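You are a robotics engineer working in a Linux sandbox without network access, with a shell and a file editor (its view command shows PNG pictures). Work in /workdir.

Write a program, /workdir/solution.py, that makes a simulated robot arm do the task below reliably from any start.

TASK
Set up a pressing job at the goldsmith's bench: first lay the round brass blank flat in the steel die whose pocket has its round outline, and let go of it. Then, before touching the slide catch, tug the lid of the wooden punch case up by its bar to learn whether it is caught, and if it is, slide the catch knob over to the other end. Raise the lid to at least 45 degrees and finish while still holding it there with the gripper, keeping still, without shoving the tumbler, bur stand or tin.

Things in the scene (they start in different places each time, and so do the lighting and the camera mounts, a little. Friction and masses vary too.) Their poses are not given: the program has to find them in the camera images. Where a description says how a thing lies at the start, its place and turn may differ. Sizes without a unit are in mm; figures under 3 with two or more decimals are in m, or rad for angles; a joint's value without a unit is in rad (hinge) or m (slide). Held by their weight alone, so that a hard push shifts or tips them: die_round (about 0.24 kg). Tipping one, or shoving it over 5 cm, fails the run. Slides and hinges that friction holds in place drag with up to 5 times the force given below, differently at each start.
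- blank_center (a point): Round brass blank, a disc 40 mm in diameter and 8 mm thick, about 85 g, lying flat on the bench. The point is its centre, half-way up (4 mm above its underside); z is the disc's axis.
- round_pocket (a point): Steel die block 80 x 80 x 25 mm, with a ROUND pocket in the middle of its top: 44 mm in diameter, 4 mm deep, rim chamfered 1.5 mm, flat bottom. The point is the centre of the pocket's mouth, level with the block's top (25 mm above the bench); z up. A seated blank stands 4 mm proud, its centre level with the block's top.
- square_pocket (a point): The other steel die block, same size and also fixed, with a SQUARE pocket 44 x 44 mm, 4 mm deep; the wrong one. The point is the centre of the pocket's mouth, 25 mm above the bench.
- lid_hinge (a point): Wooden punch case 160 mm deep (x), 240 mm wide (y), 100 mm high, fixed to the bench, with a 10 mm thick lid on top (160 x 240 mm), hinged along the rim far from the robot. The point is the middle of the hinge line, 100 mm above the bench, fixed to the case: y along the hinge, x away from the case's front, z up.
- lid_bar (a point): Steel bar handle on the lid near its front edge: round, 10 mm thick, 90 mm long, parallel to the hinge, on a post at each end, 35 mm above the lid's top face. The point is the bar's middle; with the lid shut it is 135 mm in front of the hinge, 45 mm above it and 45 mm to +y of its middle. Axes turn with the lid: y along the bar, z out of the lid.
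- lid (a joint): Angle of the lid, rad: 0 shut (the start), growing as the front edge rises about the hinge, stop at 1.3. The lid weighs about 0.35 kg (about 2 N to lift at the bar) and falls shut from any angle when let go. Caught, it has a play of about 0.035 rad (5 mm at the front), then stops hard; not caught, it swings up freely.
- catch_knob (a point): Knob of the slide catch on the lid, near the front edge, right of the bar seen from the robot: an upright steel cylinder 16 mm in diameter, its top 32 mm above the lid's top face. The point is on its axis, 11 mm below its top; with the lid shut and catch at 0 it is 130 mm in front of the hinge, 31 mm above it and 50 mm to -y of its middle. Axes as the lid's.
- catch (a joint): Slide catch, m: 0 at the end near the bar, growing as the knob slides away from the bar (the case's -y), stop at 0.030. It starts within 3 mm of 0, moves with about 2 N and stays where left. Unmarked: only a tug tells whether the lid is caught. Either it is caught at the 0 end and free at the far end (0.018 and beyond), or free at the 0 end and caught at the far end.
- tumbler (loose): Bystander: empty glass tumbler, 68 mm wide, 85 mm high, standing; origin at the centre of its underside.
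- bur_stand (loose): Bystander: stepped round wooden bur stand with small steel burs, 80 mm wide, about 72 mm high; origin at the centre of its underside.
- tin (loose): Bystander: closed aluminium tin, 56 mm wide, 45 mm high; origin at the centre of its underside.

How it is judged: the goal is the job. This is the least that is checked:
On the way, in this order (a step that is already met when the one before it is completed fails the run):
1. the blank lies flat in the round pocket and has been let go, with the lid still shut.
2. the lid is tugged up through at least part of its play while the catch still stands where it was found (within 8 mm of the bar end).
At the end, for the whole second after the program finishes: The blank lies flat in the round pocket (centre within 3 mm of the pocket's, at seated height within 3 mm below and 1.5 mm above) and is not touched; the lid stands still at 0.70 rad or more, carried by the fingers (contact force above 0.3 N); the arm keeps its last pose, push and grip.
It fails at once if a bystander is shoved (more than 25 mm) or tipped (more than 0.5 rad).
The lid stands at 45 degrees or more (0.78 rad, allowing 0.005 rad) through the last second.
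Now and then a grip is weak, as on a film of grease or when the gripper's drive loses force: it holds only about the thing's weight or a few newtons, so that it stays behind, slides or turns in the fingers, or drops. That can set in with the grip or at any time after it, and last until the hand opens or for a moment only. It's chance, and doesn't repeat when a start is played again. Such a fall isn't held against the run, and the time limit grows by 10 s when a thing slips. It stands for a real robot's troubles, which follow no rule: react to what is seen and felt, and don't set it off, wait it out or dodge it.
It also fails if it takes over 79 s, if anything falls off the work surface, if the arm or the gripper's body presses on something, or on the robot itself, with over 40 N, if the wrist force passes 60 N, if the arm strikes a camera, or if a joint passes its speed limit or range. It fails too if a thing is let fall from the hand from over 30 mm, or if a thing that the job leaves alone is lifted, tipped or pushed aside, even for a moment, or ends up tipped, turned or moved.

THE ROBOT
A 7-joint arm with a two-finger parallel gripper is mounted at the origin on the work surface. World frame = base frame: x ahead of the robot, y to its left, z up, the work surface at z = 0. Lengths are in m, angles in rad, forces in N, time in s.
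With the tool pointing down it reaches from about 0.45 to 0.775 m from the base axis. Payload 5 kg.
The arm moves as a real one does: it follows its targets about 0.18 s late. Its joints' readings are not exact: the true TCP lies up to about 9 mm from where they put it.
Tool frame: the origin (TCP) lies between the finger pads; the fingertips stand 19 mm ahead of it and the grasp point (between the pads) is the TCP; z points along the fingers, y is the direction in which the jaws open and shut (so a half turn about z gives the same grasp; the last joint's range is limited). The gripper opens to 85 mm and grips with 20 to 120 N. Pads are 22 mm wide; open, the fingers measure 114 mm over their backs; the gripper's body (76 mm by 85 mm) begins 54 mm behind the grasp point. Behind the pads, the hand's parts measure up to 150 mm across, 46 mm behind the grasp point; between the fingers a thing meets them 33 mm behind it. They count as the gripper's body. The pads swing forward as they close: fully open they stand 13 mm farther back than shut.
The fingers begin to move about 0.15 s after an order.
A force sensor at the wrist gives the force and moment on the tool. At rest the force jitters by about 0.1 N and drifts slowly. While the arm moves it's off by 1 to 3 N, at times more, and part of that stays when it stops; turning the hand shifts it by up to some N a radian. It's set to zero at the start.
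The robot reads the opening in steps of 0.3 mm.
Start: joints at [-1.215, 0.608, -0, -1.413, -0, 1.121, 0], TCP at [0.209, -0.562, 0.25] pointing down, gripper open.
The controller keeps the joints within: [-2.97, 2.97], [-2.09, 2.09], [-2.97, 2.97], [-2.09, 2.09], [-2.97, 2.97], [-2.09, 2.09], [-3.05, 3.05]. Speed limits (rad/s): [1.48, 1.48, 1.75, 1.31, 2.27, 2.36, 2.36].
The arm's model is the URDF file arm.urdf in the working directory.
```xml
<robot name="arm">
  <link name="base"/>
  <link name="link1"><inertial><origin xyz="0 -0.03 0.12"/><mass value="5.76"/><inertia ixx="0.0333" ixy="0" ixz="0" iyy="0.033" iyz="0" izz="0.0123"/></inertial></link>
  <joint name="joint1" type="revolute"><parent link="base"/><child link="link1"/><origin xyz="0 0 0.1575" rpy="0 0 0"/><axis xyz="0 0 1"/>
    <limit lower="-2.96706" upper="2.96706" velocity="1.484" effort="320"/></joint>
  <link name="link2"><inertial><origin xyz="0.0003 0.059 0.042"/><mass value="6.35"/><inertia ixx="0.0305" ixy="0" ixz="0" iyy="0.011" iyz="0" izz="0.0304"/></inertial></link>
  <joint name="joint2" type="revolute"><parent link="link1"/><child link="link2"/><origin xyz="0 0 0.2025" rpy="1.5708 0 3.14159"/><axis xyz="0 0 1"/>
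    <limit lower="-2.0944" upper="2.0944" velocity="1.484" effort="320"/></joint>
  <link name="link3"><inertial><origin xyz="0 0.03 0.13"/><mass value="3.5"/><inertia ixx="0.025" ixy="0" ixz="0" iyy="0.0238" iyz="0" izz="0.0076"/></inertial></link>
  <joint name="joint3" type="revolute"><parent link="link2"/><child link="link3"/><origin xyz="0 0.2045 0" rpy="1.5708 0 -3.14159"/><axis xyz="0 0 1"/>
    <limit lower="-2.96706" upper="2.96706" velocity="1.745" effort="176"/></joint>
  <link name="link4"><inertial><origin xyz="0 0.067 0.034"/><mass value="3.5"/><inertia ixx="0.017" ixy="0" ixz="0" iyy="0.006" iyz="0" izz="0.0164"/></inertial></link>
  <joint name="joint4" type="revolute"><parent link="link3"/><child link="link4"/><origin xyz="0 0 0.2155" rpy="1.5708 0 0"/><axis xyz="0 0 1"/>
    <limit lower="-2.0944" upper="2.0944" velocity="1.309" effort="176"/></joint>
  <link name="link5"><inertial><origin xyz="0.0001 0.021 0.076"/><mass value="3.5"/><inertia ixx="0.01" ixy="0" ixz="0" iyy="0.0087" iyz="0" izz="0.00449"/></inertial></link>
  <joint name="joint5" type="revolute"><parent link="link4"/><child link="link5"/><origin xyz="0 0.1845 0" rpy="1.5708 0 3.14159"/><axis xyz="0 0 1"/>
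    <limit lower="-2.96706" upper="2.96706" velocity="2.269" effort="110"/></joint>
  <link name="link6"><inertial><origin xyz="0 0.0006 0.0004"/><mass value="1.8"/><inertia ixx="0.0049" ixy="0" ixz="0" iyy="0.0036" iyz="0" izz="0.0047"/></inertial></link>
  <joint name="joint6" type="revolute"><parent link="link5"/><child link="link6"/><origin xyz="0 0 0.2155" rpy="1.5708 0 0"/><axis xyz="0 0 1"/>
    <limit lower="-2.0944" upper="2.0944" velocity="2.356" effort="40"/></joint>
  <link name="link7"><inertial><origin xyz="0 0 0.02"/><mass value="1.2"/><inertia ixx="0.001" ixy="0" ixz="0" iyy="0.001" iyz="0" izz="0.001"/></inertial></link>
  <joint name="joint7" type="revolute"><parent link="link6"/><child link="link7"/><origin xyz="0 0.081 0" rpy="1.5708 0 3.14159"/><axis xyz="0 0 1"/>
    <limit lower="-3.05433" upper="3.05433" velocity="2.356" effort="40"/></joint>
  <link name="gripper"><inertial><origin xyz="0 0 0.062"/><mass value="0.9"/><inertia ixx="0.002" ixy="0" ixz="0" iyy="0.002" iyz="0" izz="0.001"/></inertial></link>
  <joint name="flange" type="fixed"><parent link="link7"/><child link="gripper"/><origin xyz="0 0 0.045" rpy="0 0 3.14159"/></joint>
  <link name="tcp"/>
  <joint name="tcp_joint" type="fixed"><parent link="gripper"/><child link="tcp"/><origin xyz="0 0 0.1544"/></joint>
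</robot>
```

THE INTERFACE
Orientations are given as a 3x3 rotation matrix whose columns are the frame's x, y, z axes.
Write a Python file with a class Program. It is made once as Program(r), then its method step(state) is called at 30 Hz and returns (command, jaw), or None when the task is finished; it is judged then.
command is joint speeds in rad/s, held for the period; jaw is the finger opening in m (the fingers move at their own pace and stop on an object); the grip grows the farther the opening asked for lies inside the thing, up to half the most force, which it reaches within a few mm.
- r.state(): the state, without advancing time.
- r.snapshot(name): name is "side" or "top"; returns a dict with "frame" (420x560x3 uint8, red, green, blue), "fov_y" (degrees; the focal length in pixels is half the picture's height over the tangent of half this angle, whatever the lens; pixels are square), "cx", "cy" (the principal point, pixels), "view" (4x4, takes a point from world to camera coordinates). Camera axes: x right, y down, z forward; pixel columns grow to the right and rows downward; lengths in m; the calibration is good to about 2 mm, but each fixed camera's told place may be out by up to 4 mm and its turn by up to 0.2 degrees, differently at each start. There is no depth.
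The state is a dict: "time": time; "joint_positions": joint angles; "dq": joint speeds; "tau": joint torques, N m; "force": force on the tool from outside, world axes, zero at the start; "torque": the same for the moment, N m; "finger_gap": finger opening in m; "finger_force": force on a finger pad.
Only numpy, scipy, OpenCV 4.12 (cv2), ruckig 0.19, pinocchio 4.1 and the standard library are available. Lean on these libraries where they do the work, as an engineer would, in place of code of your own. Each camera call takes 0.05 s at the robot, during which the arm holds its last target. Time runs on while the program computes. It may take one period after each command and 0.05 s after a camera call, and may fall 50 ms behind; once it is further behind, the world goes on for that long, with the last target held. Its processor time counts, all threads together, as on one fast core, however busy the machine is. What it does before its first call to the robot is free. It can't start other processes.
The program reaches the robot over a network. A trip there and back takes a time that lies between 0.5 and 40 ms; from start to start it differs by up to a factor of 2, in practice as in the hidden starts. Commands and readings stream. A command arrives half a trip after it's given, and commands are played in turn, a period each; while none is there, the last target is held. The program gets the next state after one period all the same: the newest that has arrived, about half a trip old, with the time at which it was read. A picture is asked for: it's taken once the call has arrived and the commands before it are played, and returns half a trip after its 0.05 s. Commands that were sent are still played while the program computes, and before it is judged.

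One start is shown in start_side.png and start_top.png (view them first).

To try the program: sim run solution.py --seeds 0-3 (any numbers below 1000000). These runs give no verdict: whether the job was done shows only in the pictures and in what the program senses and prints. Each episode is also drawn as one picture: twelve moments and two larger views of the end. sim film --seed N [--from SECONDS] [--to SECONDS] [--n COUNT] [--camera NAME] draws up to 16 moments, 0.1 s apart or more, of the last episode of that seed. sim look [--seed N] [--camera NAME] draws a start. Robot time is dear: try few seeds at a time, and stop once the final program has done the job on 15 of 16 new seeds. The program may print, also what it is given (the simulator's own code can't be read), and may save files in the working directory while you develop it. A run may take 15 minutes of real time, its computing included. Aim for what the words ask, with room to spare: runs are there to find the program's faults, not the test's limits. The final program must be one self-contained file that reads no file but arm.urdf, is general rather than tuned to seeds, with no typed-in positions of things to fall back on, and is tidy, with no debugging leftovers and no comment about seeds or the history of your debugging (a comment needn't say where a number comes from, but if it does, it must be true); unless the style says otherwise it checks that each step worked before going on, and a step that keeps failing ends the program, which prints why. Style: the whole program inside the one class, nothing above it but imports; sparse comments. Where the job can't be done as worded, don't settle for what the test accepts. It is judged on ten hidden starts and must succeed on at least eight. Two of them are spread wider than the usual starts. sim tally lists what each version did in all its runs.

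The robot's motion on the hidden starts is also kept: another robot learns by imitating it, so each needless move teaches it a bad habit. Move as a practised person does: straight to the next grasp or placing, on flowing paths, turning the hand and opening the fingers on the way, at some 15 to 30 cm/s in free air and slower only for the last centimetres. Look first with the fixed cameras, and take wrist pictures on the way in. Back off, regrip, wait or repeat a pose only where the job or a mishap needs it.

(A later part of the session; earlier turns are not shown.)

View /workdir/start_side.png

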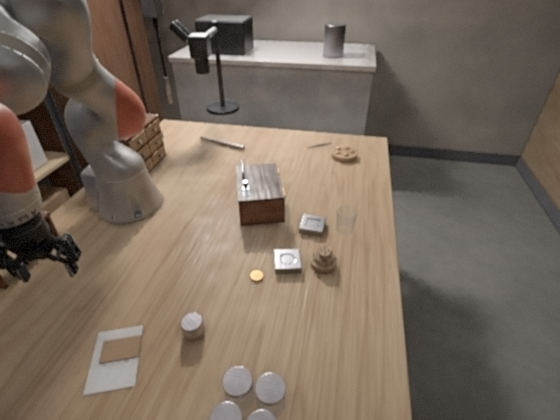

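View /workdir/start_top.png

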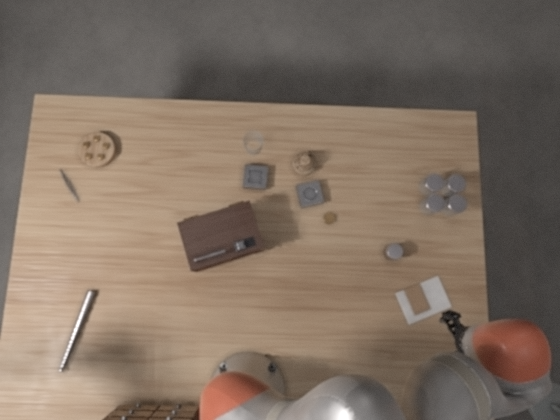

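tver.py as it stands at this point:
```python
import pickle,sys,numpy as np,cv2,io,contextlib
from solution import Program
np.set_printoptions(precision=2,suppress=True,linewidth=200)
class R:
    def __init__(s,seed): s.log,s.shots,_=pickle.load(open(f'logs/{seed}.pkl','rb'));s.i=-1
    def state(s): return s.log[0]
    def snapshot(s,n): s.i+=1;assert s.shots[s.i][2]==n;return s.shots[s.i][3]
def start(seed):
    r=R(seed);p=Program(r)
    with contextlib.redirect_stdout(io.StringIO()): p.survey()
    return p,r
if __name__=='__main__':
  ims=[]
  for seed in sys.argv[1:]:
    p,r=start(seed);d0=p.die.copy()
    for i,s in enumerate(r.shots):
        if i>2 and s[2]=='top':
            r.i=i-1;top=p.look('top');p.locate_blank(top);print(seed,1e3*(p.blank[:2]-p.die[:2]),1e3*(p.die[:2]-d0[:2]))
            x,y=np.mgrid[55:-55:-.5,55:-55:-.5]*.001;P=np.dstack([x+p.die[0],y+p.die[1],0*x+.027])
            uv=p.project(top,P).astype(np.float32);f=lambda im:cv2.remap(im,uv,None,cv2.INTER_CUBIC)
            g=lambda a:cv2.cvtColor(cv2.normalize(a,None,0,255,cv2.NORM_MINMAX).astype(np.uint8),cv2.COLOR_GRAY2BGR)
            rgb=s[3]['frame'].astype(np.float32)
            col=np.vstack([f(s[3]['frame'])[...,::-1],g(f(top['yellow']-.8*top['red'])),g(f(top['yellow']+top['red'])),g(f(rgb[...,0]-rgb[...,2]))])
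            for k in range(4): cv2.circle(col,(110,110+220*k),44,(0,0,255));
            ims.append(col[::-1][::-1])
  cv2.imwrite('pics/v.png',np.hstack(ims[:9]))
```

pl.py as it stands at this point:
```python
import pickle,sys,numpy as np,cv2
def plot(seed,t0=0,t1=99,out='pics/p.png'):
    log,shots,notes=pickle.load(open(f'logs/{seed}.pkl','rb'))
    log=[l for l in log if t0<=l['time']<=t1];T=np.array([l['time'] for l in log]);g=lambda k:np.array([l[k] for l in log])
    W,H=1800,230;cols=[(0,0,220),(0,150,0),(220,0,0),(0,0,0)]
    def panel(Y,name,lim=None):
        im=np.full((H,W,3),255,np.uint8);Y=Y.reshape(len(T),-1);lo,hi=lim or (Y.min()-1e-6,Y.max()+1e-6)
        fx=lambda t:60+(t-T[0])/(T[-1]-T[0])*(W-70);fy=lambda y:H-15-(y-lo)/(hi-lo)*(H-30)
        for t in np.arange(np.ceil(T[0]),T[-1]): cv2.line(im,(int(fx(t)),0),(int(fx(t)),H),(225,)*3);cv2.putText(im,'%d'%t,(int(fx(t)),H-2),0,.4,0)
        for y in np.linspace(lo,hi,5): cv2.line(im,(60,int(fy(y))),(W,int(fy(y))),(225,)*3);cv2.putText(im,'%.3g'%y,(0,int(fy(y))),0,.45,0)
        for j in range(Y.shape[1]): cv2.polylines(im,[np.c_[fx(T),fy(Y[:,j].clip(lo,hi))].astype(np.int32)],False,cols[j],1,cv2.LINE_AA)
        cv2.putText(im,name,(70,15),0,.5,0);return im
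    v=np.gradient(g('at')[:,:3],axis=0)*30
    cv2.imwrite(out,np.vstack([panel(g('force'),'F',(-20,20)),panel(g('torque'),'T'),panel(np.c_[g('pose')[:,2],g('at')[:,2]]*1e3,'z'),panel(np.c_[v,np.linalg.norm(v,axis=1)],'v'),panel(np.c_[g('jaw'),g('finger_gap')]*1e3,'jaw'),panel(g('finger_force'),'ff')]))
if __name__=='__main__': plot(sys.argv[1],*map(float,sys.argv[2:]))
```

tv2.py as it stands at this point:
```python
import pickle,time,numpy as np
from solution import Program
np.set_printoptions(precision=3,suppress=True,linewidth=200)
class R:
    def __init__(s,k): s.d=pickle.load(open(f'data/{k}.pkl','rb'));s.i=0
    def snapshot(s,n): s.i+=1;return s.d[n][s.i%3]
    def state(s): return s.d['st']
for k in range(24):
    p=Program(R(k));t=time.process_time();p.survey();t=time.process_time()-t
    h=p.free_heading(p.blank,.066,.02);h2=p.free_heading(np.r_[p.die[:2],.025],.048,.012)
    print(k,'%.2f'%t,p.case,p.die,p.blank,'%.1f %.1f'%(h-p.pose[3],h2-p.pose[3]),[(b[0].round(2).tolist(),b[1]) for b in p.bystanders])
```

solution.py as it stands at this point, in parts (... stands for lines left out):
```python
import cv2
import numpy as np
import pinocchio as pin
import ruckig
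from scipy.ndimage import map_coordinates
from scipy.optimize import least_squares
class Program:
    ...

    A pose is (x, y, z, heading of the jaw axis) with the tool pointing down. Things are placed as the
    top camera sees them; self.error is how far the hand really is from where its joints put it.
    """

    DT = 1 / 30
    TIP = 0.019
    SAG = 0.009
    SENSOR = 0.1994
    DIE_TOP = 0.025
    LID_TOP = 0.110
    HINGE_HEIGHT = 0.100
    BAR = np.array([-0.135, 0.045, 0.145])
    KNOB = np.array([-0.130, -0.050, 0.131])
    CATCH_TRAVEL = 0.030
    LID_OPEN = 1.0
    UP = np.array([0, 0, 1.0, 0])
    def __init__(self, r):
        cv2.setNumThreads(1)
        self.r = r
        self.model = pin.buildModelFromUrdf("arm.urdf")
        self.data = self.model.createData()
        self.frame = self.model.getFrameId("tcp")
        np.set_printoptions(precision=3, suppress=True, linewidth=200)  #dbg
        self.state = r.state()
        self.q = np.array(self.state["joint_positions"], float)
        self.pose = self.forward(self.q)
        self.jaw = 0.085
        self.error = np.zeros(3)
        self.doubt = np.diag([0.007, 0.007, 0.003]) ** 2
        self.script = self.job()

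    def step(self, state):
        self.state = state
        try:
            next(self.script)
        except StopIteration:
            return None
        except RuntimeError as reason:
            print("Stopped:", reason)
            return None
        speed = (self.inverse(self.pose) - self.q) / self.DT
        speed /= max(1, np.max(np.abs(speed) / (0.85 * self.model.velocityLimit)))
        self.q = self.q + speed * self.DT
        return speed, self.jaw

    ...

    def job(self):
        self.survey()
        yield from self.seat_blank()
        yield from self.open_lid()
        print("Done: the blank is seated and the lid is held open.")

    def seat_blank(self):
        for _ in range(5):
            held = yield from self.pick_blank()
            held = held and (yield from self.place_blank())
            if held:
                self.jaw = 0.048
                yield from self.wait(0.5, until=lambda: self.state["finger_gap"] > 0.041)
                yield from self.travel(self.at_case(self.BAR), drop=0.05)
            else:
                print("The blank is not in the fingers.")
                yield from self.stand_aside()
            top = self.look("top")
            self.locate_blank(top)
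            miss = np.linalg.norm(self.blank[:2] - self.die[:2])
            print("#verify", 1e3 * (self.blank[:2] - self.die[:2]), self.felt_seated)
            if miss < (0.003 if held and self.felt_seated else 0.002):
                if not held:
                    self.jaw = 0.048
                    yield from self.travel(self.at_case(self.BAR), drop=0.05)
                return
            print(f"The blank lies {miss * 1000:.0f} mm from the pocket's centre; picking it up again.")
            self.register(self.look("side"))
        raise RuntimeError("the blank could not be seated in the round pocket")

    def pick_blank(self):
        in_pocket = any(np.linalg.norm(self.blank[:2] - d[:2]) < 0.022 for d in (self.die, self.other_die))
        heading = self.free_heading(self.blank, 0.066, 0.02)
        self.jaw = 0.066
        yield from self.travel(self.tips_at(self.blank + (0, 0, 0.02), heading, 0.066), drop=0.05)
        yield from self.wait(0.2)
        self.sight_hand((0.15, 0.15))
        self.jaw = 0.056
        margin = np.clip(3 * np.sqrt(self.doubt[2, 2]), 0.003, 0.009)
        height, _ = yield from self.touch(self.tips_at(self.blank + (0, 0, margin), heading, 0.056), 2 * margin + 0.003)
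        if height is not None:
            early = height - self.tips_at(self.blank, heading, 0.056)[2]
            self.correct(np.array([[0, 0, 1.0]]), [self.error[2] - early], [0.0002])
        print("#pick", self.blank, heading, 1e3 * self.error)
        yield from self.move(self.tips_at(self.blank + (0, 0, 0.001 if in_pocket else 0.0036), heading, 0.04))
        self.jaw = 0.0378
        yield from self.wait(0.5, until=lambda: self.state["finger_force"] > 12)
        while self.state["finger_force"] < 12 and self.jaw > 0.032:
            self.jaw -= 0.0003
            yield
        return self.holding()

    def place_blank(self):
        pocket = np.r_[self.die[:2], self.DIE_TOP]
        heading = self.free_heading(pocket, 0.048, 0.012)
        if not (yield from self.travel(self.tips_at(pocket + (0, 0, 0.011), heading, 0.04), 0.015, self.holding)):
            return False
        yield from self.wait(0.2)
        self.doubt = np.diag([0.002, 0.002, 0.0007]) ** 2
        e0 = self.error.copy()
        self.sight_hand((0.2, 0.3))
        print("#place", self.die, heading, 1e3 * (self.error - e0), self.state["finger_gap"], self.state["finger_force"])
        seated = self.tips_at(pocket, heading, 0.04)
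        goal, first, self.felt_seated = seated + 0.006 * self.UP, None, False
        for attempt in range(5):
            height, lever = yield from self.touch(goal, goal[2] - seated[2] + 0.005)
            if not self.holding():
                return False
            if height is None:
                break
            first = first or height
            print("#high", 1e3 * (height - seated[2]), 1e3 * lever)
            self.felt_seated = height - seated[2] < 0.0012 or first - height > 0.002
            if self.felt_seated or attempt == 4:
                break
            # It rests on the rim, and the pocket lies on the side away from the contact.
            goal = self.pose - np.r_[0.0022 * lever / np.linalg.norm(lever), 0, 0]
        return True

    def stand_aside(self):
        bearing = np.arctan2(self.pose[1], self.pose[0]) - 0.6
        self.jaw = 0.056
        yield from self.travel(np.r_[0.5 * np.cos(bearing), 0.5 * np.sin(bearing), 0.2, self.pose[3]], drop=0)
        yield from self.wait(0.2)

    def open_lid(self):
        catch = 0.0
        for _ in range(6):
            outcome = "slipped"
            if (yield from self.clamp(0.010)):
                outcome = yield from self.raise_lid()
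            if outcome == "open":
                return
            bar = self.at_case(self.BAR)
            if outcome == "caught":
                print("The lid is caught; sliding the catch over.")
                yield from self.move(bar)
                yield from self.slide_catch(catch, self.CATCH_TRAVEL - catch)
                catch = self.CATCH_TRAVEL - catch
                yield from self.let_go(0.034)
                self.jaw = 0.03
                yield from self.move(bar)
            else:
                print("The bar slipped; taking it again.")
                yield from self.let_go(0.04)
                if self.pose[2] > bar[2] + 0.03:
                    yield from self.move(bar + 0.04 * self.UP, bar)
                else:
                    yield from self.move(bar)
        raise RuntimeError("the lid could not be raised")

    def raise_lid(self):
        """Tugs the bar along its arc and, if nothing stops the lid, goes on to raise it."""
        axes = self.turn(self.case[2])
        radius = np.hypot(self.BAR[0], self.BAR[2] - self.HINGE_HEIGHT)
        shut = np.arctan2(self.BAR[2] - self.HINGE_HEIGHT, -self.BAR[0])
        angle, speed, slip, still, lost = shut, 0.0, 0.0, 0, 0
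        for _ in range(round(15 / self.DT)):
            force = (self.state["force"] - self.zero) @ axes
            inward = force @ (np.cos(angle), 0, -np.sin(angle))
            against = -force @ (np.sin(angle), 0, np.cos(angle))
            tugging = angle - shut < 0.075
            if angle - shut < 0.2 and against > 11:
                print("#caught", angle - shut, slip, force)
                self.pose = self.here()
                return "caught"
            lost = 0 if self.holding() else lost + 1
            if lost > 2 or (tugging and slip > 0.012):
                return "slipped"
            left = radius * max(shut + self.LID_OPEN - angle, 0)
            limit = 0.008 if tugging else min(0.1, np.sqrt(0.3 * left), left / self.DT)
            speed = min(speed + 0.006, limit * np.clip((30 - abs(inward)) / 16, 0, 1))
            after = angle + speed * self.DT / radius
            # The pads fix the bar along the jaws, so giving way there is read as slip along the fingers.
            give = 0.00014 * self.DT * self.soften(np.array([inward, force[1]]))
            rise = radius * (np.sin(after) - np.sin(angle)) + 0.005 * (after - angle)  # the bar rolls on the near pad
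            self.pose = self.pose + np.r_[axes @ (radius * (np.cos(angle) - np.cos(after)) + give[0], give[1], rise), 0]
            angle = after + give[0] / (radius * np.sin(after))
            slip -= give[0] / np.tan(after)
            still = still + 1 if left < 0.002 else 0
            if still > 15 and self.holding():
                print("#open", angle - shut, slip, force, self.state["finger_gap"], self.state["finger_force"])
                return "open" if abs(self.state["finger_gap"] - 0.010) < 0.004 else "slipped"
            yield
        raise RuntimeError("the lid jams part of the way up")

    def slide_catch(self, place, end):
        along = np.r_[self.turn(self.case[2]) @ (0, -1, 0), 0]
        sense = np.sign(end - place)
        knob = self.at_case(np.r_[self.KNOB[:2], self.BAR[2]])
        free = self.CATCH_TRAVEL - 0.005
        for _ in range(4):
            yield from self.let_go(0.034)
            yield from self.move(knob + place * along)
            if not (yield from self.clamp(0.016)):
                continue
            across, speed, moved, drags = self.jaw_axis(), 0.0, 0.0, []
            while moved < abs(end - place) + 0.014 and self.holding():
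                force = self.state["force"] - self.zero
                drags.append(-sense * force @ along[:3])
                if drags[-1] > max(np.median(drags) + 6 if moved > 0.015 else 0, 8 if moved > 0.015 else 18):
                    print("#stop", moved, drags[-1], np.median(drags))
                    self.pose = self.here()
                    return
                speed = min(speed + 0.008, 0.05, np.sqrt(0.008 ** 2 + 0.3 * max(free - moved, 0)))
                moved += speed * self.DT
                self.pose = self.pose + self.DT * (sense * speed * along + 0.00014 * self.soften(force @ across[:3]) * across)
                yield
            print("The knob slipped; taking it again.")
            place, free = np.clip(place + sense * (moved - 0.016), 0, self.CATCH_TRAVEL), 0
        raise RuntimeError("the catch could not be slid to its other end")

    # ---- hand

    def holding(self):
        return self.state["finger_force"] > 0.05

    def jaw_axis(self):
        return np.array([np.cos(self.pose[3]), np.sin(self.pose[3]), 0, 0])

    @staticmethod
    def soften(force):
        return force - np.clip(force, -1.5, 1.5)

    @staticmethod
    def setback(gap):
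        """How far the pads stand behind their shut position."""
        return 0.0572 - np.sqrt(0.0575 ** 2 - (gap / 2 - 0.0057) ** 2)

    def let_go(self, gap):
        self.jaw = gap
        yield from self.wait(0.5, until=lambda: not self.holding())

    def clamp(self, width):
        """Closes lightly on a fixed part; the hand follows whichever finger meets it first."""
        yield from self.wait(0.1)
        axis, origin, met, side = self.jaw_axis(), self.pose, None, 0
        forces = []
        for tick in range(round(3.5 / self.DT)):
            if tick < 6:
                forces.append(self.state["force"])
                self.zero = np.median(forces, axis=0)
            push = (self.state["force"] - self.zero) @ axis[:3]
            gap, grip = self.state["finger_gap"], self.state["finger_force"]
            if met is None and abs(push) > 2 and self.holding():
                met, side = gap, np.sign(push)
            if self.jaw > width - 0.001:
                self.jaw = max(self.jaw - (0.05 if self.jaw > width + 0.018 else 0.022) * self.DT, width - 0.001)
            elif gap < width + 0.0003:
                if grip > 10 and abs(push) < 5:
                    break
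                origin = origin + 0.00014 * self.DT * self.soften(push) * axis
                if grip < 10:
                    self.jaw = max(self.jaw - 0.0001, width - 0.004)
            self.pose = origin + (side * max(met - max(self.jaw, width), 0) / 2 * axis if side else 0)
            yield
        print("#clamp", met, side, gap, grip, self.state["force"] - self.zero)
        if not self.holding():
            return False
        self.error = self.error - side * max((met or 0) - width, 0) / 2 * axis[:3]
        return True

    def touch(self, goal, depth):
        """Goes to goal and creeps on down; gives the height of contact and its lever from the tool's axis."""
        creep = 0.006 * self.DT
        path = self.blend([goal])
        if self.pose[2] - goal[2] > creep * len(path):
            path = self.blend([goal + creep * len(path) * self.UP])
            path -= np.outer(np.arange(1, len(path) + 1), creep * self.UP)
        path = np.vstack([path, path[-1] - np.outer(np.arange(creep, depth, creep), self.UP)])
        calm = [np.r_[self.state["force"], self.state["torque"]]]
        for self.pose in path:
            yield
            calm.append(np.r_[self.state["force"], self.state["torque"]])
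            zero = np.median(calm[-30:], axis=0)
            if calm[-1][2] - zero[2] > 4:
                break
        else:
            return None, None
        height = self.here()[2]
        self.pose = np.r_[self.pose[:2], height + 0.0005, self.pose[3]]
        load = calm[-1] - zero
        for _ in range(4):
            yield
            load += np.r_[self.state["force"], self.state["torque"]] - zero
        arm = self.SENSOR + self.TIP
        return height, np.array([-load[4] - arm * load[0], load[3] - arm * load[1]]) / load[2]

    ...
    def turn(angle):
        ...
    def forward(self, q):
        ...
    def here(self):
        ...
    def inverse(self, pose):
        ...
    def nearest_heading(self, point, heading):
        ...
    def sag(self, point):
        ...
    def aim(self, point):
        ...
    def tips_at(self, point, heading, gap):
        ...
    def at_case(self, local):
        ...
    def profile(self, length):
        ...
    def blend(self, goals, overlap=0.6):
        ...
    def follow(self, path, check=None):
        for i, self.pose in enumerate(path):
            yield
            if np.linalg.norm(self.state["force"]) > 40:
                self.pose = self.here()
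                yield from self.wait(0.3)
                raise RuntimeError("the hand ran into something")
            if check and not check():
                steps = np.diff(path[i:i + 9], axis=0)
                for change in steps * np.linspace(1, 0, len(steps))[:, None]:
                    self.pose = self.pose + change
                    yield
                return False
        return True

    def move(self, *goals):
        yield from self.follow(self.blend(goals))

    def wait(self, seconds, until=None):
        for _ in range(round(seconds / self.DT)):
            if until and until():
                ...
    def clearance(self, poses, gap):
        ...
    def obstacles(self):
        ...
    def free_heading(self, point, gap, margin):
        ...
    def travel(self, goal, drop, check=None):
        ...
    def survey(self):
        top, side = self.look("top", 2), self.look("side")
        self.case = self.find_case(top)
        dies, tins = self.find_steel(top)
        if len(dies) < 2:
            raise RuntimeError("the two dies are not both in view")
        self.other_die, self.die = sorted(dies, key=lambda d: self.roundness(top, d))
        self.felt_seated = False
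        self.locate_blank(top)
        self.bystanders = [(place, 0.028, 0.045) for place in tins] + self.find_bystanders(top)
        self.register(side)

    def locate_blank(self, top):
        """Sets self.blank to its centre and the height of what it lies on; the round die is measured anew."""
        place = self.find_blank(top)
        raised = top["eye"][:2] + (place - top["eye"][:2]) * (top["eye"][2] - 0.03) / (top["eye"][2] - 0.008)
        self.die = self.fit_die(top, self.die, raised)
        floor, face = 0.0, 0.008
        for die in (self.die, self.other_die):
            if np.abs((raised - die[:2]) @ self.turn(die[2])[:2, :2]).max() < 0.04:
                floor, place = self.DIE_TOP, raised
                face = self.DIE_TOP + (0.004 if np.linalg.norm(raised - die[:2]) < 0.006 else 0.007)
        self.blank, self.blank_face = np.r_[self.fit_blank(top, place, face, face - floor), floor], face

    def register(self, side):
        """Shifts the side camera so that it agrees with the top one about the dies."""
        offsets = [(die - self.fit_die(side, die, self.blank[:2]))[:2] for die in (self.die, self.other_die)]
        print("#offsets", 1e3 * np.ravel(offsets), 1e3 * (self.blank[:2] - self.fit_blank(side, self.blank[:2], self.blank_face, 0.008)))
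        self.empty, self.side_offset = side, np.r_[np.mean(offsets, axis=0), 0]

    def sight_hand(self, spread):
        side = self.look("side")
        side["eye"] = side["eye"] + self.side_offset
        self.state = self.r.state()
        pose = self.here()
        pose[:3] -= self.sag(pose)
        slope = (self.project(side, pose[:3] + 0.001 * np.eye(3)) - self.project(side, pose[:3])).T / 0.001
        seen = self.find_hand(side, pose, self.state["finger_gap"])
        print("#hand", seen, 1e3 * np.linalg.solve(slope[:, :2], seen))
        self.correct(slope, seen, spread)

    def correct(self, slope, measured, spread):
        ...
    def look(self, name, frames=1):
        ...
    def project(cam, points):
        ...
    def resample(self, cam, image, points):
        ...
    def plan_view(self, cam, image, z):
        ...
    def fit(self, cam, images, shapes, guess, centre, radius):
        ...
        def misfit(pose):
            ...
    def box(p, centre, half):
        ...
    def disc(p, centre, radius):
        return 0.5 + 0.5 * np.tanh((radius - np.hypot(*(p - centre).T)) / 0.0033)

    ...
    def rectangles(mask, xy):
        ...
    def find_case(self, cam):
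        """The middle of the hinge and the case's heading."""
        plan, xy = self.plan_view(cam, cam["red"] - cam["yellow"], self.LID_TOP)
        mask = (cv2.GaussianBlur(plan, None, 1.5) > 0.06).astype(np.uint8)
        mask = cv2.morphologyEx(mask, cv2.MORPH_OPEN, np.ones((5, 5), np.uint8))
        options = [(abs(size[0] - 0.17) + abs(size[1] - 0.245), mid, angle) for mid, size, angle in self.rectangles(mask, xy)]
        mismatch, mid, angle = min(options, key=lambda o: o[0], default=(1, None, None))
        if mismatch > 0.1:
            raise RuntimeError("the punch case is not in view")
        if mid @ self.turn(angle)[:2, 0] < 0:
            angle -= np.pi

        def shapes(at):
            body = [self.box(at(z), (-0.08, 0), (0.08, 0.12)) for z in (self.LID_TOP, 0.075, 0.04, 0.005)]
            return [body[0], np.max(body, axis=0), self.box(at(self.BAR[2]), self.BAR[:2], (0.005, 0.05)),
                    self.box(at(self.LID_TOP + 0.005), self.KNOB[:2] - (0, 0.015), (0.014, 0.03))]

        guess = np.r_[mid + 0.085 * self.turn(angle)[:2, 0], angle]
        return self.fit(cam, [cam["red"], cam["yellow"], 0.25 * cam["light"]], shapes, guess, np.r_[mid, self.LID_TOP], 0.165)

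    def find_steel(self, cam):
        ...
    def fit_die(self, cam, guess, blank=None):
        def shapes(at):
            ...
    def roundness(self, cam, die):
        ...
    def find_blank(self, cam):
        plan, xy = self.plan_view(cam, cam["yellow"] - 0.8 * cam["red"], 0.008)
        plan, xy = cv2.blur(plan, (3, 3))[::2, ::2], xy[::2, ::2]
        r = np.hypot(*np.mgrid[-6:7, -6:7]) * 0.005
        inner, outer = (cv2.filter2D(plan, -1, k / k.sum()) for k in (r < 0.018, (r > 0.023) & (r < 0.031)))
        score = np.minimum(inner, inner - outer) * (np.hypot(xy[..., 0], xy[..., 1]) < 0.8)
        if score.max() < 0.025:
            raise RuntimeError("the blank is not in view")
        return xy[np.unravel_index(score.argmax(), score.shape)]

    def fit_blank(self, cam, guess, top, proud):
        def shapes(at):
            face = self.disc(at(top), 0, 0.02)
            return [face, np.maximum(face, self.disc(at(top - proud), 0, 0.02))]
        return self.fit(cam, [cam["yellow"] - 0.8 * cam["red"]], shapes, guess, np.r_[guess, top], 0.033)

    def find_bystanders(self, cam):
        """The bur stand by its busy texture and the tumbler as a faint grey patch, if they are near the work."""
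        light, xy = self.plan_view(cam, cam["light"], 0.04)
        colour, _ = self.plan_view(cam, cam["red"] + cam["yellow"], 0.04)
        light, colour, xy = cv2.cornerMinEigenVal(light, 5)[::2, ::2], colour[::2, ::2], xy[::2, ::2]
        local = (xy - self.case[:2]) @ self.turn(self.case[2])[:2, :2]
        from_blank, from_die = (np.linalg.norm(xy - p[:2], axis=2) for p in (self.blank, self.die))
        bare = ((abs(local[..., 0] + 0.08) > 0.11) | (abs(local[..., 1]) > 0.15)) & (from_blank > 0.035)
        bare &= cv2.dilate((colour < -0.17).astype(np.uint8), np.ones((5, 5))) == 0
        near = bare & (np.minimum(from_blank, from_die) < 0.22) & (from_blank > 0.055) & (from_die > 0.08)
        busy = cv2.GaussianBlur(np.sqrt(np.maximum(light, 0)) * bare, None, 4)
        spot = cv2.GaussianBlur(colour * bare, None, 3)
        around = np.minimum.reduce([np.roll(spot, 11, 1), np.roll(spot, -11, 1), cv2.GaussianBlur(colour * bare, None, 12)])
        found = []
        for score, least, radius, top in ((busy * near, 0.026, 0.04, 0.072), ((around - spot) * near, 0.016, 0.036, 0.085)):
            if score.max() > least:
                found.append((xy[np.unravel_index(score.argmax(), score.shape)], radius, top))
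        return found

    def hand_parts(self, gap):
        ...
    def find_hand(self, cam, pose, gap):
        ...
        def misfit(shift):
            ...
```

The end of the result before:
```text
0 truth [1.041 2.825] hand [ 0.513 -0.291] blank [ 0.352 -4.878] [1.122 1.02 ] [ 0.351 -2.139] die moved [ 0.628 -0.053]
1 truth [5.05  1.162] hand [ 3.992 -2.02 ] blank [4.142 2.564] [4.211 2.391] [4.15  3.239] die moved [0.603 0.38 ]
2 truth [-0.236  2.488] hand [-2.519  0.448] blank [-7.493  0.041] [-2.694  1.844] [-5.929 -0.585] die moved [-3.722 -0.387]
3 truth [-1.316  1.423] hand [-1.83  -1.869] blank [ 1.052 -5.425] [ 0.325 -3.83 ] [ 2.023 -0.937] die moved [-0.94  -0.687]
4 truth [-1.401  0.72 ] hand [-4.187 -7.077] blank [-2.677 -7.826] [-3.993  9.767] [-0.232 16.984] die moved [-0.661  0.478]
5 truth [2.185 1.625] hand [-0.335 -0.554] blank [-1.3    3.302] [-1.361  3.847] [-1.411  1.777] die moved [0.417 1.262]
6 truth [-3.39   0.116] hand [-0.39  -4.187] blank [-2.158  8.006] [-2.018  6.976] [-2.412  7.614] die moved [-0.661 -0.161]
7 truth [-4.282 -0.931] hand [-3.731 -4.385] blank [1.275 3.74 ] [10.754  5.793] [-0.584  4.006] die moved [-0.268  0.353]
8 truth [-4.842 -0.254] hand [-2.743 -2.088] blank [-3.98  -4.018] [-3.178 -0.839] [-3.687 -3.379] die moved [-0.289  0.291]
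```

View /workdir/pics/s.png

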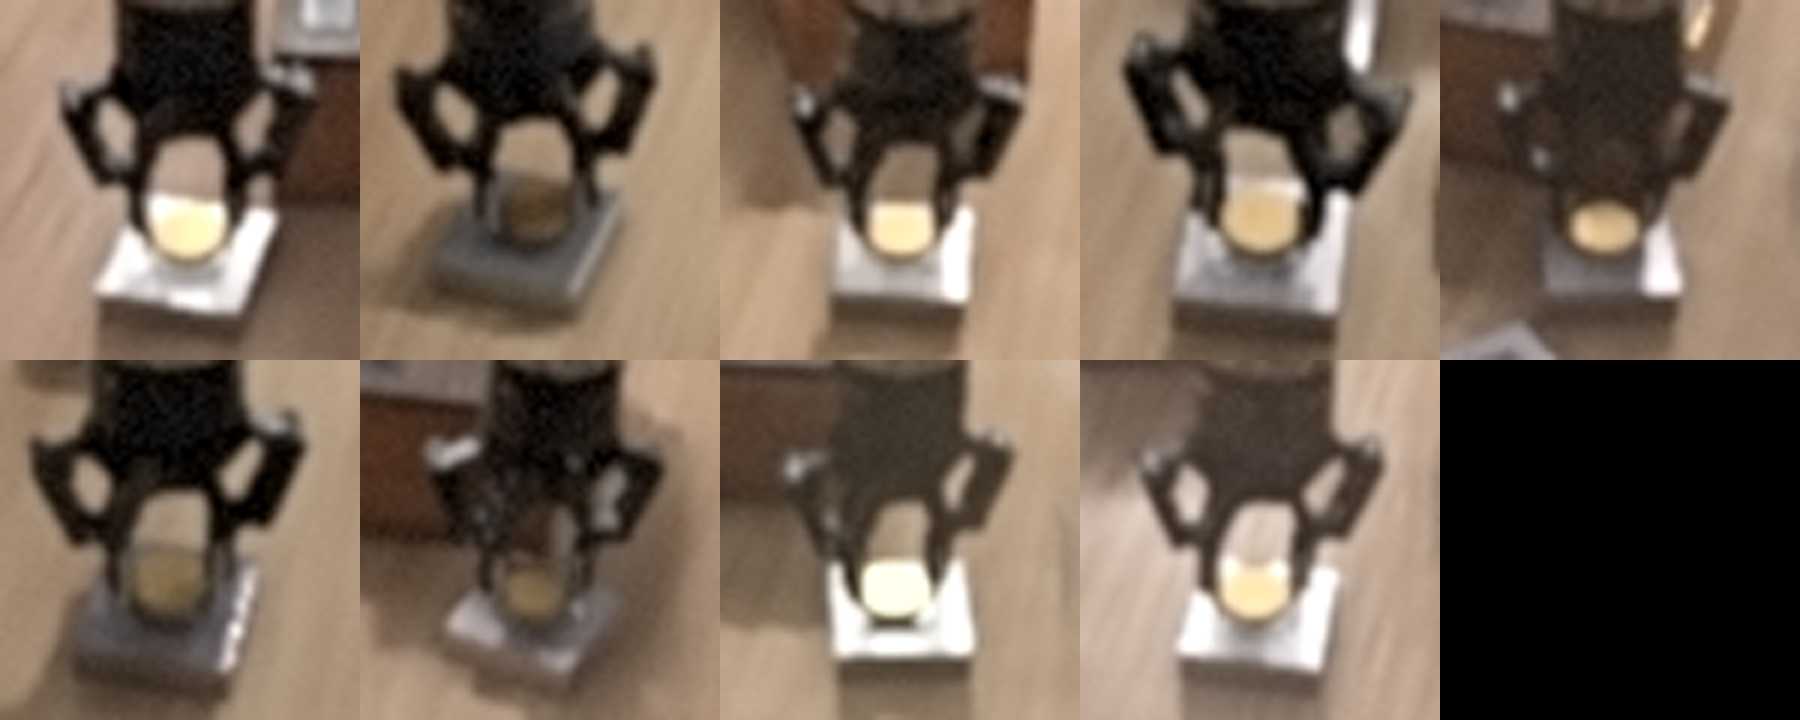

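```bash
cd /workdir; cat > tc.py <<'E'
from tver import *
res=[]
for seed in range(9):
    p,r=start(seed);r.i=-1;cam=p.look('top',2)
    L=[l for l in r.log if l['tag'].endswith('raise_lid')];k=max([0]+[i for i in range(1,len(L)) if L[i]['time']-L[i-1]['time']>1]);L=L[k:]
    d=L[-1]['at']-L[0]['at'];truth=np.arctan2(d[1],d[0]);c=p.case;mid=c[:2]-.08*p.turn(c[2])[:2,0]
    out=[]
    def mk(cx,hy,hinge):
      def shapes(at):
        body=[p.box(at(z),(-.08,0),(.08,.12)) for z in (.11,.075,.04,.005)]
        return [body[0],np.max(body,0),p.box(at(.145),p.BAR[:2],(.005,.05)),p.box(at(.115),(-.13,-.065),(.014,.03))]
      return shapes
    for ims in ([cam['red'],cam['yellow']],[cam['red']-cam['yellow']],[cam['red'],cam['yellow'],.1*cam['light']],[cam['light']]):
        out.append(p.fit(cam,ims,mk(0,0,0),c,np.r_[mid,.11],.165)[2])
    # edge alignment on lid outline and bar
    from scipy.optimize import minimize
    from scipy.ndimage import map_coordinates
    im=cv2.GaussianBlur(cam['light'],None,.7)
    s=np.linspace(0,1,40)[:,None];segs=[((0,.11,.11),(0,-.11,.11),(1,0,0)),((-.01,.12,.11),(-.15,.12,.11),(0,1,0)),((-.01,-.12,.11),(-.15,-.12,.11),(0,-1,0))]
    P=np.vstack([np.array(a)+s*(np.array(b)-a) for a,b,n in segs]);N=np.vstack([np.tile(n,(40,1)) for a,b,n in segs])*.003
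    B=np.array([-.135,.005,.145])+s*[0,.08,0]
    def sc(x):
        q=c+x*[.001,.001,.01];f=lambda Q:map_coordinates(im,p.project(cam,Q@p.turn(q[2]).T+[q[0],q[1],0]).T[::-1],order=1)
        return -np.tanh((f(P+N)-f(P-N))/.5).sum()-np.tanh((f(B)-(f(B+[.008,0,0])+f(B-[.008,0,0]))/2)/.5).sum()
    o=minimize(sc,np.zeros(3),method='Powell').x;out.append(c[2]+o[2]*.01)
    res.append(np.r_[c[2],out]-truth);print(seed,(res[-1])*1e3,o)
print(np.mean(res,0)*1e3,np.std(res,0)*1e3)
E
python tc.py; python pl.py 8
```

View /workdir/pics/p.png

```text
0 [-4.298 -4.1    1.759 -5.128  1.39   2.797] [0.233 1.578 0.709]
1 [  3.623  -3.364   0.493   0.289  -8.345 -11.427] [ 4.246 -1.489 -1.505]
2 [ -2.386   0.907   9.643  -1.203 131.745  -0.519] [3.    3.761 0.187]
3 [ -6.866 -12.603  -4.561 -12.621  36.918  -2.935] [1.824 3.634 0.393]
4 [-4.911  0.865  5.328 -2.339  9.93  15.513] [2.571 3.726 2.042]
5 [-25.1    -8.056   2.801 -12.172 -48.965  -4.82 ] [-0.099  2.066  2.028]
6 [12.83   1.107 11.45   1.979 67.958 23.226] [0.369 1.536 1.04 ]
7 [ 2.785  7.694  7.756  5.185  1.766 17.672] [0.211 2.425 1.489]
8 [-23.089  -6.836  -5.725 -13.062 -39.019   9.197] [0.498 6.256 3.229]
[-5.268 -2.71   3.216 -4.341 17.042  5.412] [11.519  5.72   5.621  6.434 52.512 10.974]
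```

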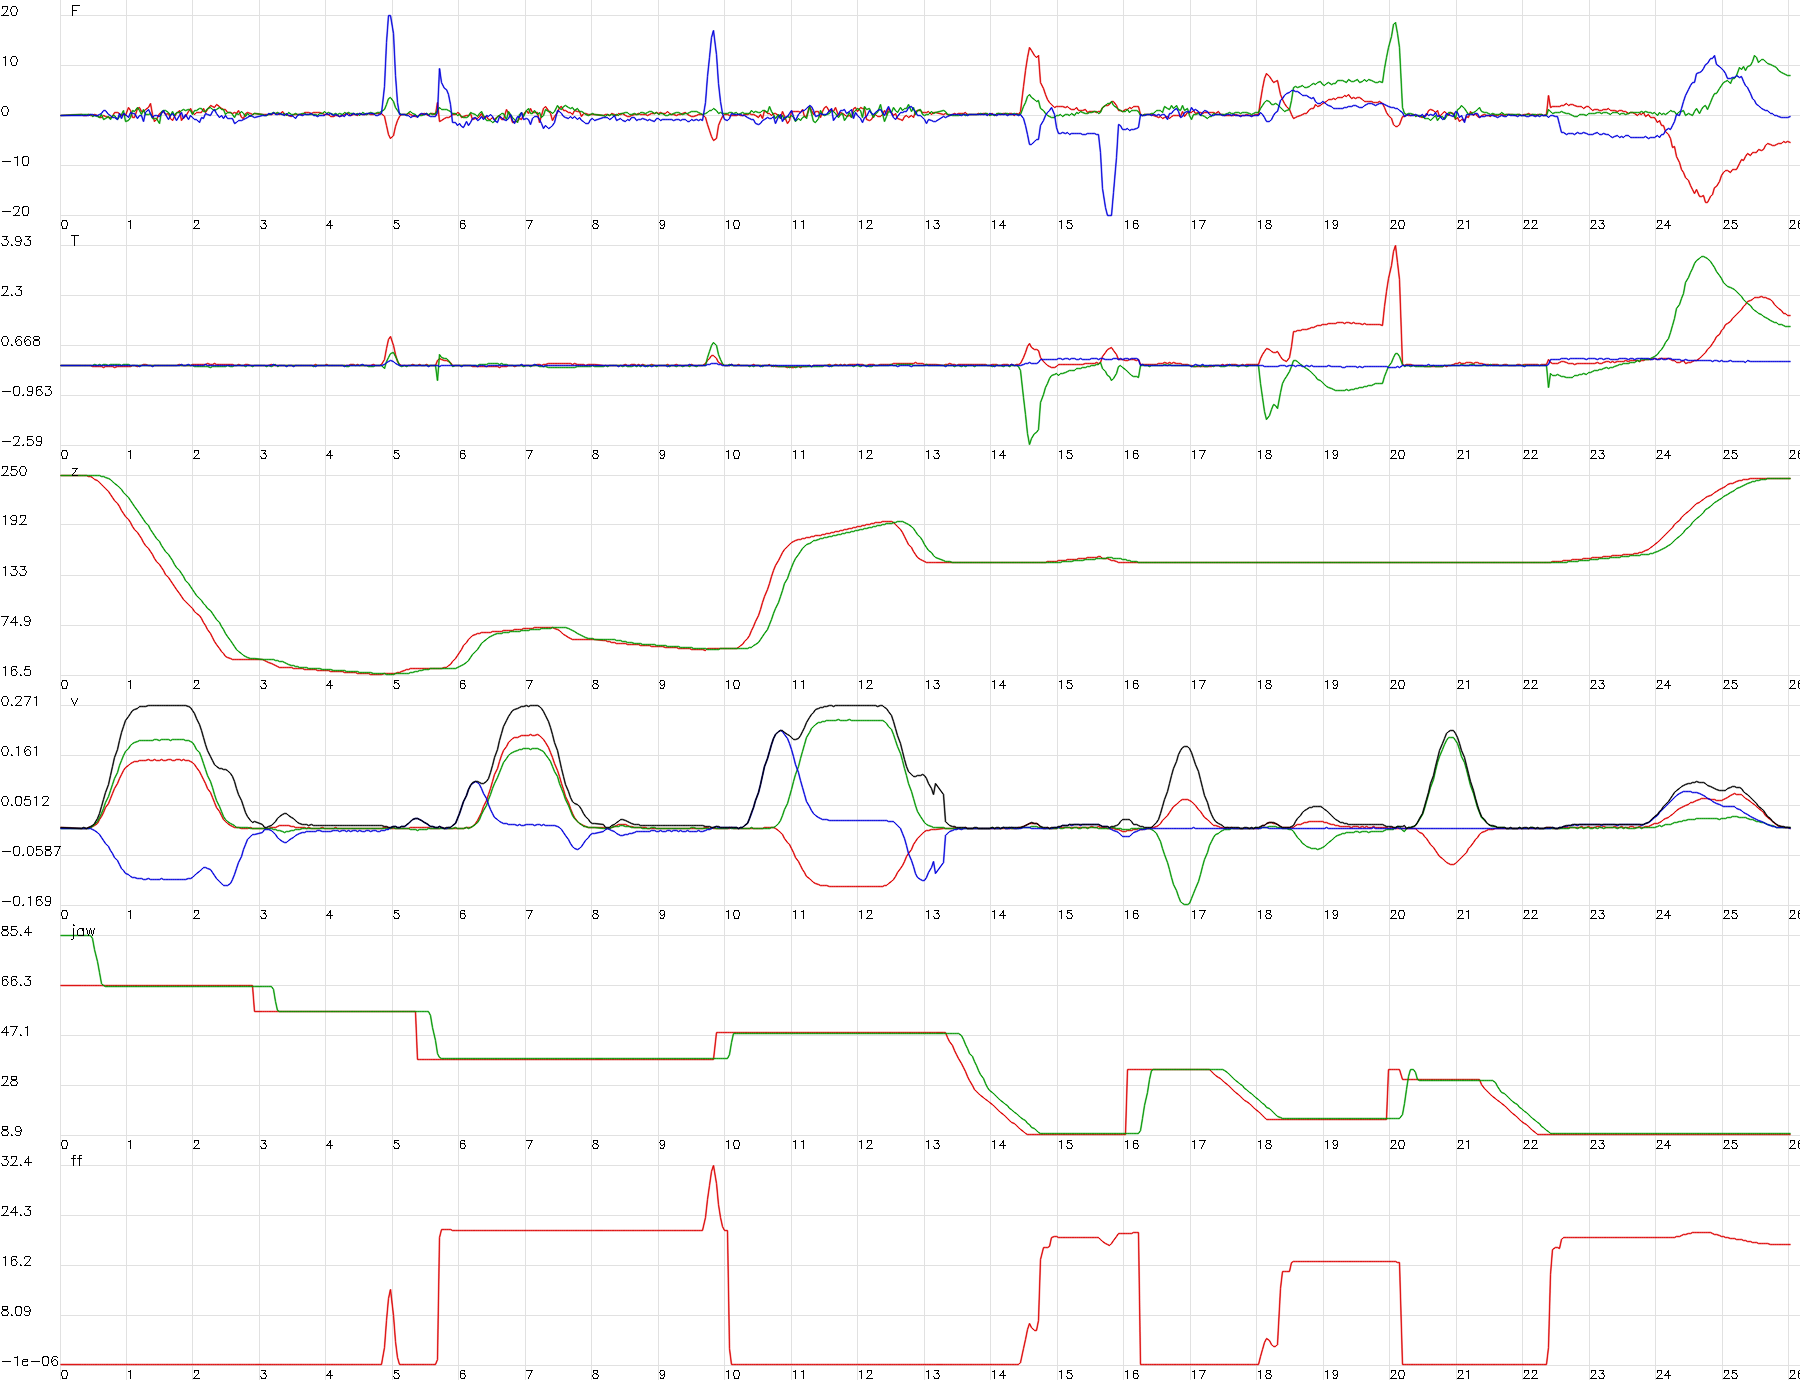

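```bash
cd /workdir; python - <<'E'
t=open('solution.py').read()
def rep(a,b):
    global t
    assert t.count(a)==1,(t.count(a),a)
    t=t.replace(a,b)
def between(a,b,new):
    global t
    i=t.index(a);j=t.index(b,i);t=t[:i]+new+t[j:]
rep('[cam["red"], cam["yellow"], 0.25 * cam["light"]]','[cam["red"], cam["yellow"]]')
rep("""        self.state = state
        try:""","""        self.state = state
        self.untouched = 0 if state["finger_force"] > 0.02 else self.untouched + 1
        try:""")
rep("        self.jaw = 0.085\n","        self.jaw = 0.085\n        self.untouched = 3\n")
rep("""        return self.state["finger_force"] > 0.05""","""        return self.untouched < 3""")
between("    def seat_blank(","    def open_lid(",'''    def seat_blank(self):
        for attempt in range(6):
            outcome = yield from self.place_blank((yield from self.pick_blank()))
            if outcome in ("left behind", "dropped"):
                print(f"The blank was {outcome}.")
                if outcome == "left behind" and attempt == 0:
                    continue
                yield from self.stand_aside()
            else:
                yield from self.let_go(0.046)
                yield from self.travel(self.at_case(self.BAR), 0.05)
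            if not self.locate_blank(self.look("top")):
                yield from self.stand_aside()
                if not self.locate_blank(self.look("top")):
                    raise RuntimeError("the blank is no longer in view")
            miss = np.linalg.norm(self.blank[:2] - self.die[:2])
            print("#verify", 1e3 * (self.blank[:2] - self.die[:2]), outcome)
            if miss < (0.0045 if outcome == "seated" else 0.0015):
                if np.linalg.norm(self.pose - self.at_case(self.BAR)) > 0.005:
                    yield from self.travel(self.at_case(self.BAR), 0.05)
                return
            print(f"The blank lies {miss * 1000:.0f} mm from the pocket's centre; picking it up again.")
            self.register(self.look("side"))
        raise RuntimeError("the blank could not be seated in the round pocket")

    def pick_blank(self):
        """Grips the blank by its upper half; gives how high the fingertips will stand over the die once it is seated."""
        sunk = any(np.linalg.norm(self.blank[:2] - die[:2]) < 0.022 for die in (self.die, self.other_die))
        heading = self.free_heading(self.blank, 0.066, 0.02)
        self.jaw = 0.066
        yield from self.travel(self.tips_at(self.blank + (0, 0, 0.02), heading, 0.066), 0.05)
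        self.doubt += np.diag([0.002, 0.002, 0.001]) ** 2
        yield from self.sight_hand((0.2, 0.2))
        self.jaw = 0.056
        margin = np.clip(3 * np.sqrt(self.doubt[2, 2]), 0.003, 0.007)
        goal = self.tips_at(self.blank, heading, 0.056)
        height, _ = yield from self.touch(goal + margin * self.UP, 2 * margin + 0.003, 3)
        if height is not None:
            self.correct(np.array([[0, 0, 1.0]]), [self.error[2] + goal[2] - height], [0.0002])
        print("#pick", self.blank, heading, 1e3 * self.error)
        yield from self.move(self.tips_at(self.blank + (0, 0, 0.001 if sunk else 0.0036), heading, 0.04))
        self.jaw = 0.0378
        yield from self.wait(0.5, until=lambda: self.state["finger_force"] > 12)
        while self.state["finger_force"] < 12 and self.jaw > 0.034:
            self.jaw -= 0.0003
            yield
        return 0.001 if sunk else 0.0

    def place_blank(self, rest):
        if not self.holding():
            return "dropped"
        pocket, gripped = np.r_[self.die[:2], self.DIE_TOP], self.pose
        heading = self.free_heading(pocket, 0.046, 0.012)
        if not (yield from self.travel(self.tips_at(pocket + (0, 0, 0.011), heading, 0.04), 0.015, self.holding)):
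            lifted = self.here()[2] - gripped[2]
            yield from self.brake()
            return "left behind" if lifted < 0.012 and self.blank[2] == 0 else "dropped"
        self.doubt = np.diag([0.002, 0.002, 0.0003]) ** 2
        e0 = self.error.copy()  #dbg
        yield from self.sight_hand((0.3, 0.8))
        print("#place", self.die, heading, 1e3 * (self.error - e0), self.state["finger_gap"], self.state["finger_force"])
        seated = self.tips_at(pocket + (0, 0, rest), heading, 0.04)
        goal, firmness, before = seated + 0.005 * self.UP, 4, np.inf
        for _ in range(6):
            if not self.holding():
                return "dropped"
            height, lever = yield from self.touch(goal, goal[2] - seated[2] + 0.004, firmness)
            if height is None:
                break
            high = height - seated[2]
            print("#high", 1e3 * high, 1e3 * lever)
            if self.holding() and (high < 0.0013 or (high < 0.0025 and abs(high - before) < 0.0003)):
                return "seated"
            if high > 0.005:
                # Higher than the rim: the blank has tilted in the fingers and is pressed level.
                goal, firmness = self.pose, 10
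            else:
                # On the rim: the pocket lies on the side away from the contact.
                goal, before = self.pose - np.r_[0.002 * lever / np.linalg.norm(lever), 0, 0], high
        return "laid down" if self.holding() else "dropped"

    def stand_aside(self):
        bearing = np.arctan2(self.pose[1], self.pose[0]) - 0.6
        self.jaw = 0.046
        yield from self.travel(np.r_[0.5 * np.cos(bearing), 0.5 * np.sin(bearing), 0.2, self.pose[3]], 0)
        yield from self.wait(0.2)

''')
between("    def open_lid(","    # ---- hand",'''    def open_lid(self):
        catch, play = 0.0, 0.009
        for _ in range(6):
            outcome = "slipped"
            if (yield from self.clamp(0.010, play)):
                outcome = yield from self.raise_lid()
            if outcome == "open":
                return
            bar, play = self.at_case(self.BAR), 0.003
            if outcome == "caught":
                print("The lid is caught; sliding the catch over.")
                yield from self.move(bar)
                yield from self.slide_catch(catch, self.CATCH_TRAVEL - catch)
                catch = self.CATCH_TRAVEL - catch
            else:
                print("The bar slipped; taking it again.")
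            yield from self.let_go(0.032)
            yield from self.move(*([bar + 0.04 * self.UP] if self.pose[2] > bar[2] + 0.03 else []), bar)
        raise RuntimeError("the lid could not be raised")

    def raise_lid(self):
        """Tugs the bar along its arc and, if nothing stops the lid, goes on to raise it."""
        axes = self.turn(self.case[2])
        radius = np.hypot(self.BAR[0], self.BAR[2] - self.HINGE_HEIGHT)
        shut = np.arctan2(self.BAR[2] - self.HINGE_HEIGHT, -self.BAR[0])
        angle, speed, slip, still = shut, 0.0, 0.0, 0
        for _ in range(round(15 / self.DT)):
            force = (self.state["force"] - self.zero) @ axes
            inward = force @ (np.cos(angle), 0, -np.sin(angle))
            against = -force @ (np.sin(angle), 0, np.cos(angle))
            slack = max(self.state["finger_gap"] - 0.010, 0) / 2
            tugging = angle - shut < 0.085
            if angle - shut < 0.2 and against > 11:
                print("#caught", angle - shut, slip, force)
                self.pose = self.here()
                return "caught"
            if not self.holding() or (tugging and (slip > 0.012 or slack > 0.002)):
                yield from self.brake()
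                return "slipped"
            left = max(radius * (shut + self.LID_OPEN - angle) + min(slack, 0.03), 0)
            limit = 0.008 if tugging else min(0.09, np.sqrt(0.3 * left), left / self.DT)
            speed = min(speed + 0.005, limit * np.clip((30 - abs(inward)) / 16, 0, 1))
            after = angle + speed * self.DT / radius
            forward = radius * (np.cos(angle) - np.cos(after))
            rise = radius * (np.sin(after) - np.sin(angle)) + 0.005 * (after - angle)  # the bar rolls on the near pad
            give = self.give(np.array([inward, force[1]]))
            self.pose = self.pose + np.r_[axes @ (forward + give[0], give[1], rise), 0]
            # The pads fix the bar along the jaws, so giving way there means it has slipped along the fingers.
            angle = after + give[0] / (radius * np.sin(after))
            slip -= give[0] / np.tan(after)
            still = still + 1 if left < 0.002 and self.untouched == 0 else 0
            if still > 15:
                print("#open", angle - shut, slip, force, self.state["finger_gap"], self.state["finger_force"])
                return "open"
            yield
        raise RuntimeError("the lid jams part of the way up")

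    def slide_catch(self, place, end):
        along = np.r_[self.turn(self.case[2]) @ (0, -1, 0), 0]
        sense = np.sign(end - place)
        knob = self.at_case(np.r_[self.KNOB[:2], self.BAR[2]])
        free = self.CATCH_TRAVEL - 0.005
        for _ in range(4):
            yield from self.let_go(0.032)
            yield from self.move(knob + place * along)
            if not (yield from self.clamp(0.016, 0.004)):
                continue
            across, speed, moved, drags = self.jaw_axis(), 0.0, 0.0, []
            while moved < abs(end - place) + 0.014 and self.holding():
                force = self.state["force"] - self.zero
                drags.append(-sense * force @ along[:3])
                if drags[-1] > (max(13, np.median(drags) + 5) if moved > 0.012 else 18):
                    print("#stop", moved, drags[-1], np.median(drags))
                    self.pose = self.here()
                    return
                speed = min(speed + 0.008, 0.05, np.sqrt(0.008 ** 2 + 0.3 * max(free - moved, 0)))
                moved += speed * self.DT
                self.pose = self.pose + sense * speed * self.DT * along + self.give(force @ across[:3]) * across
                yield
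            print("The knob slipped; taking it again.")
            place, free = np.clip(place + sense * (moved - 0.016), 0, self.CATCH_TRAVEL), 0
        raise RuntimeError("the catch could not be slid to its other end")

''')
between("    @staticmethod\n    def soften","    @staticmethod\n    def setback",'''    def give(self, force):
        """How far to yield to a force in one period."""
        return 0.00014 * self.DT * (force - np.clip(force, -1.5, 1.5))

''')
between("    def let_go(","    def touch(",'''    def let_go(self, gap):
        self.jaw = gap
        yield from self.wait(0.6, until=lambda: self.untouched > 0)

    def clamp(self, width, play):
        """Closes lightly on a fixed part up to play off centre; the hand follows the finger that meets it first."""
        axis, origin, met, side, forces = self.jaw_axis(), self.pose, 0.0, 0, []
        for tick in range(round(3.5 / self.DT)):
            if tick < 9 and self.untouched or not forces:
                forces.append(self.state["force"])
                self.zero = np.median(forces[-5:], axis=0)
            push = (self.state["force"] - self.zero) @ axis[:3]
            gap, grip = self.state["finger_gap"], self.state["finger_force"]
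            if not side and abs(push) > 2 and not self.untouched:
                met, side = gap, np.sign(push)
            if self.jaw > width - 0.001:
                rate = 0.022 if side or self.jaw < width + 2 * play else 0.045
                self.jaw = max(self.jaw - rate * self.DT, width - 0.001)
            elif gap < width + 0.0003:
                if grip > 10 and abs(push) < 5:
                    break
                origin = origin + self.give(push) * axis
                if grip < 10:
                    self.jaw = max(self.jaw - 0.00004, width - 0.002)
            elif tick * self.DT > 2.5:
                break
            self.pose = origin + side * max(met - max(self.jaw, width), 0) / 2 * axis
            yield
        print("#clamp", met, side, gap, grip, self.state["force"] - self.zero)
        if self.holding():
            self.error = self.error - side * max(met - width, 0) / 2 * axis[:3]
        return self.holding()

''')
rep("def touch(self, goal, depth):","def touch(self, goal, depth, firmness):")
rep("zero[2] > 4:","zero[2] > firmness:")
between("            if check and not check():","        return True\n\n    def move","""            if check and not check():
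                return False
""")
rep("for i, self.pose in enumerate(path):","for self.pose in path:")
rep("""    def move(self""","""    def brake(self):
        step = self.pose - self.last_pose
        for share in np.linspace(1, 0, 9)[1:]:
            self.pose = self.pose + share * self.stride
            yield

    def move(self""".replace("        step = self.pose - self.last_pose\n","        stride = self.stride\n").replace("share * self.stride","share * stride"))
rep("""        try:
            next(self.script)""","""        before = self.pose
        try:
            next(self.script)""")
rep("""        speed = (self.inverse""","""        self.stride = self.pose - before
        speed = (self.inverse""")
rep("        self.jaw = 0.085\n","        self.stride = np.zeros(4)\n        self.jaw = 0.085\n")
rep("""        side = self.look("side")
        side["eye"]""","""        yield from self.wait(0.2)
        side = self.look("side")
        side["eye"]""")
rep("""        self.felt_seated = False
        self.locate_blank(top)
""","""        if not self.locate_blank(top):
            raise RuntimeError("the blank is not in view")
""")
rep("""        place = self.find_blank(top)
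""","""        place = self.find_blank(top)
        if place is None:
            return False
""")
rep("""        self.blank, self.blank_face = np.r_[self.fit_blank(top, place, face, face - floor), floor], face
""","""        place = self.fit(top, [top["yellow"] - 0.8 * top["red"]], lambda at: [self.disc(at(face), 0, 0.02)],
                         place, np.r_[place, face], 0.033)
        self.blank = np.r_[place, floor]
        return True
""")
rep("floor, face = 0.0, 0.008","floor, face = 0.0, 0.007")
rep("(0.004 if np.linalg.norm(raised - die[:2]) < 0.006 else 0.007)","(0.003 if np.linalg.norm(raised - die[:2]) < 0.006 else 0.006)")
between("        if score.max() < 0.025","    def find_bystanders","""        print("#score", score.max())
        return xy[np.unravel_index(score.argmax(), score.shape)] if score.max() > 0.025 else None

""")
between('        print("#offsets"',"        self.empty,","")
rep("np.hypot(*(p - centre).T)) / 0.0033","np.hypot(*(p - centre).T)) / 0.005")
rep("np.diag([0.007, 0.007, 0.003])","np.diag([0.007, 0.007, 0.0025])")
rep("SAG = 0.009","SAG = 0.0105")
open('solution.py','w').write(t)
E
python tver.py 0 1 2 3 4 5 6 7 8; python tv2.py | grep score | sort | head -4
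```

```text
#score 0.11792374
0 [-2.303  1.841] [ 0.609 -0.035]
#score 0.033689637
1 [-0.047  0.853] [0.598 0.38 ]
#score 0.058483187
2 [-2.328  0.527] [-3.739 -0.39 ]
#score 0.06446286
2 [0.429 0.547] [-4.328 -0.975]
#score 0.06533195
3 [1.261 2.845] [-0.879 -0.662]
#score 0.06486524
3 [-0.688 -0.614] [0.527 0.264]
#score 0.07677661
4 [1.572 2.465] [-0.598  0.491]
#score 0.06769734
5 [2.12  0.746] [0.452 1.236]
#score 0.0702556
6 [0.055 3.116] [-0.652 -0.086]
#score 0.072488144
6 [-1.748 -0.562] [-1.072  0.817]
#score 0.09478575
7 [-0.208  0.932] [-0.234  0.337]
#score 0.09480671
8 [-1.133 -0.134] [-0.245  0.267]
#score 0.0502993
#score 0.051850457
#score 0.05971813
#score 0.06036479
```

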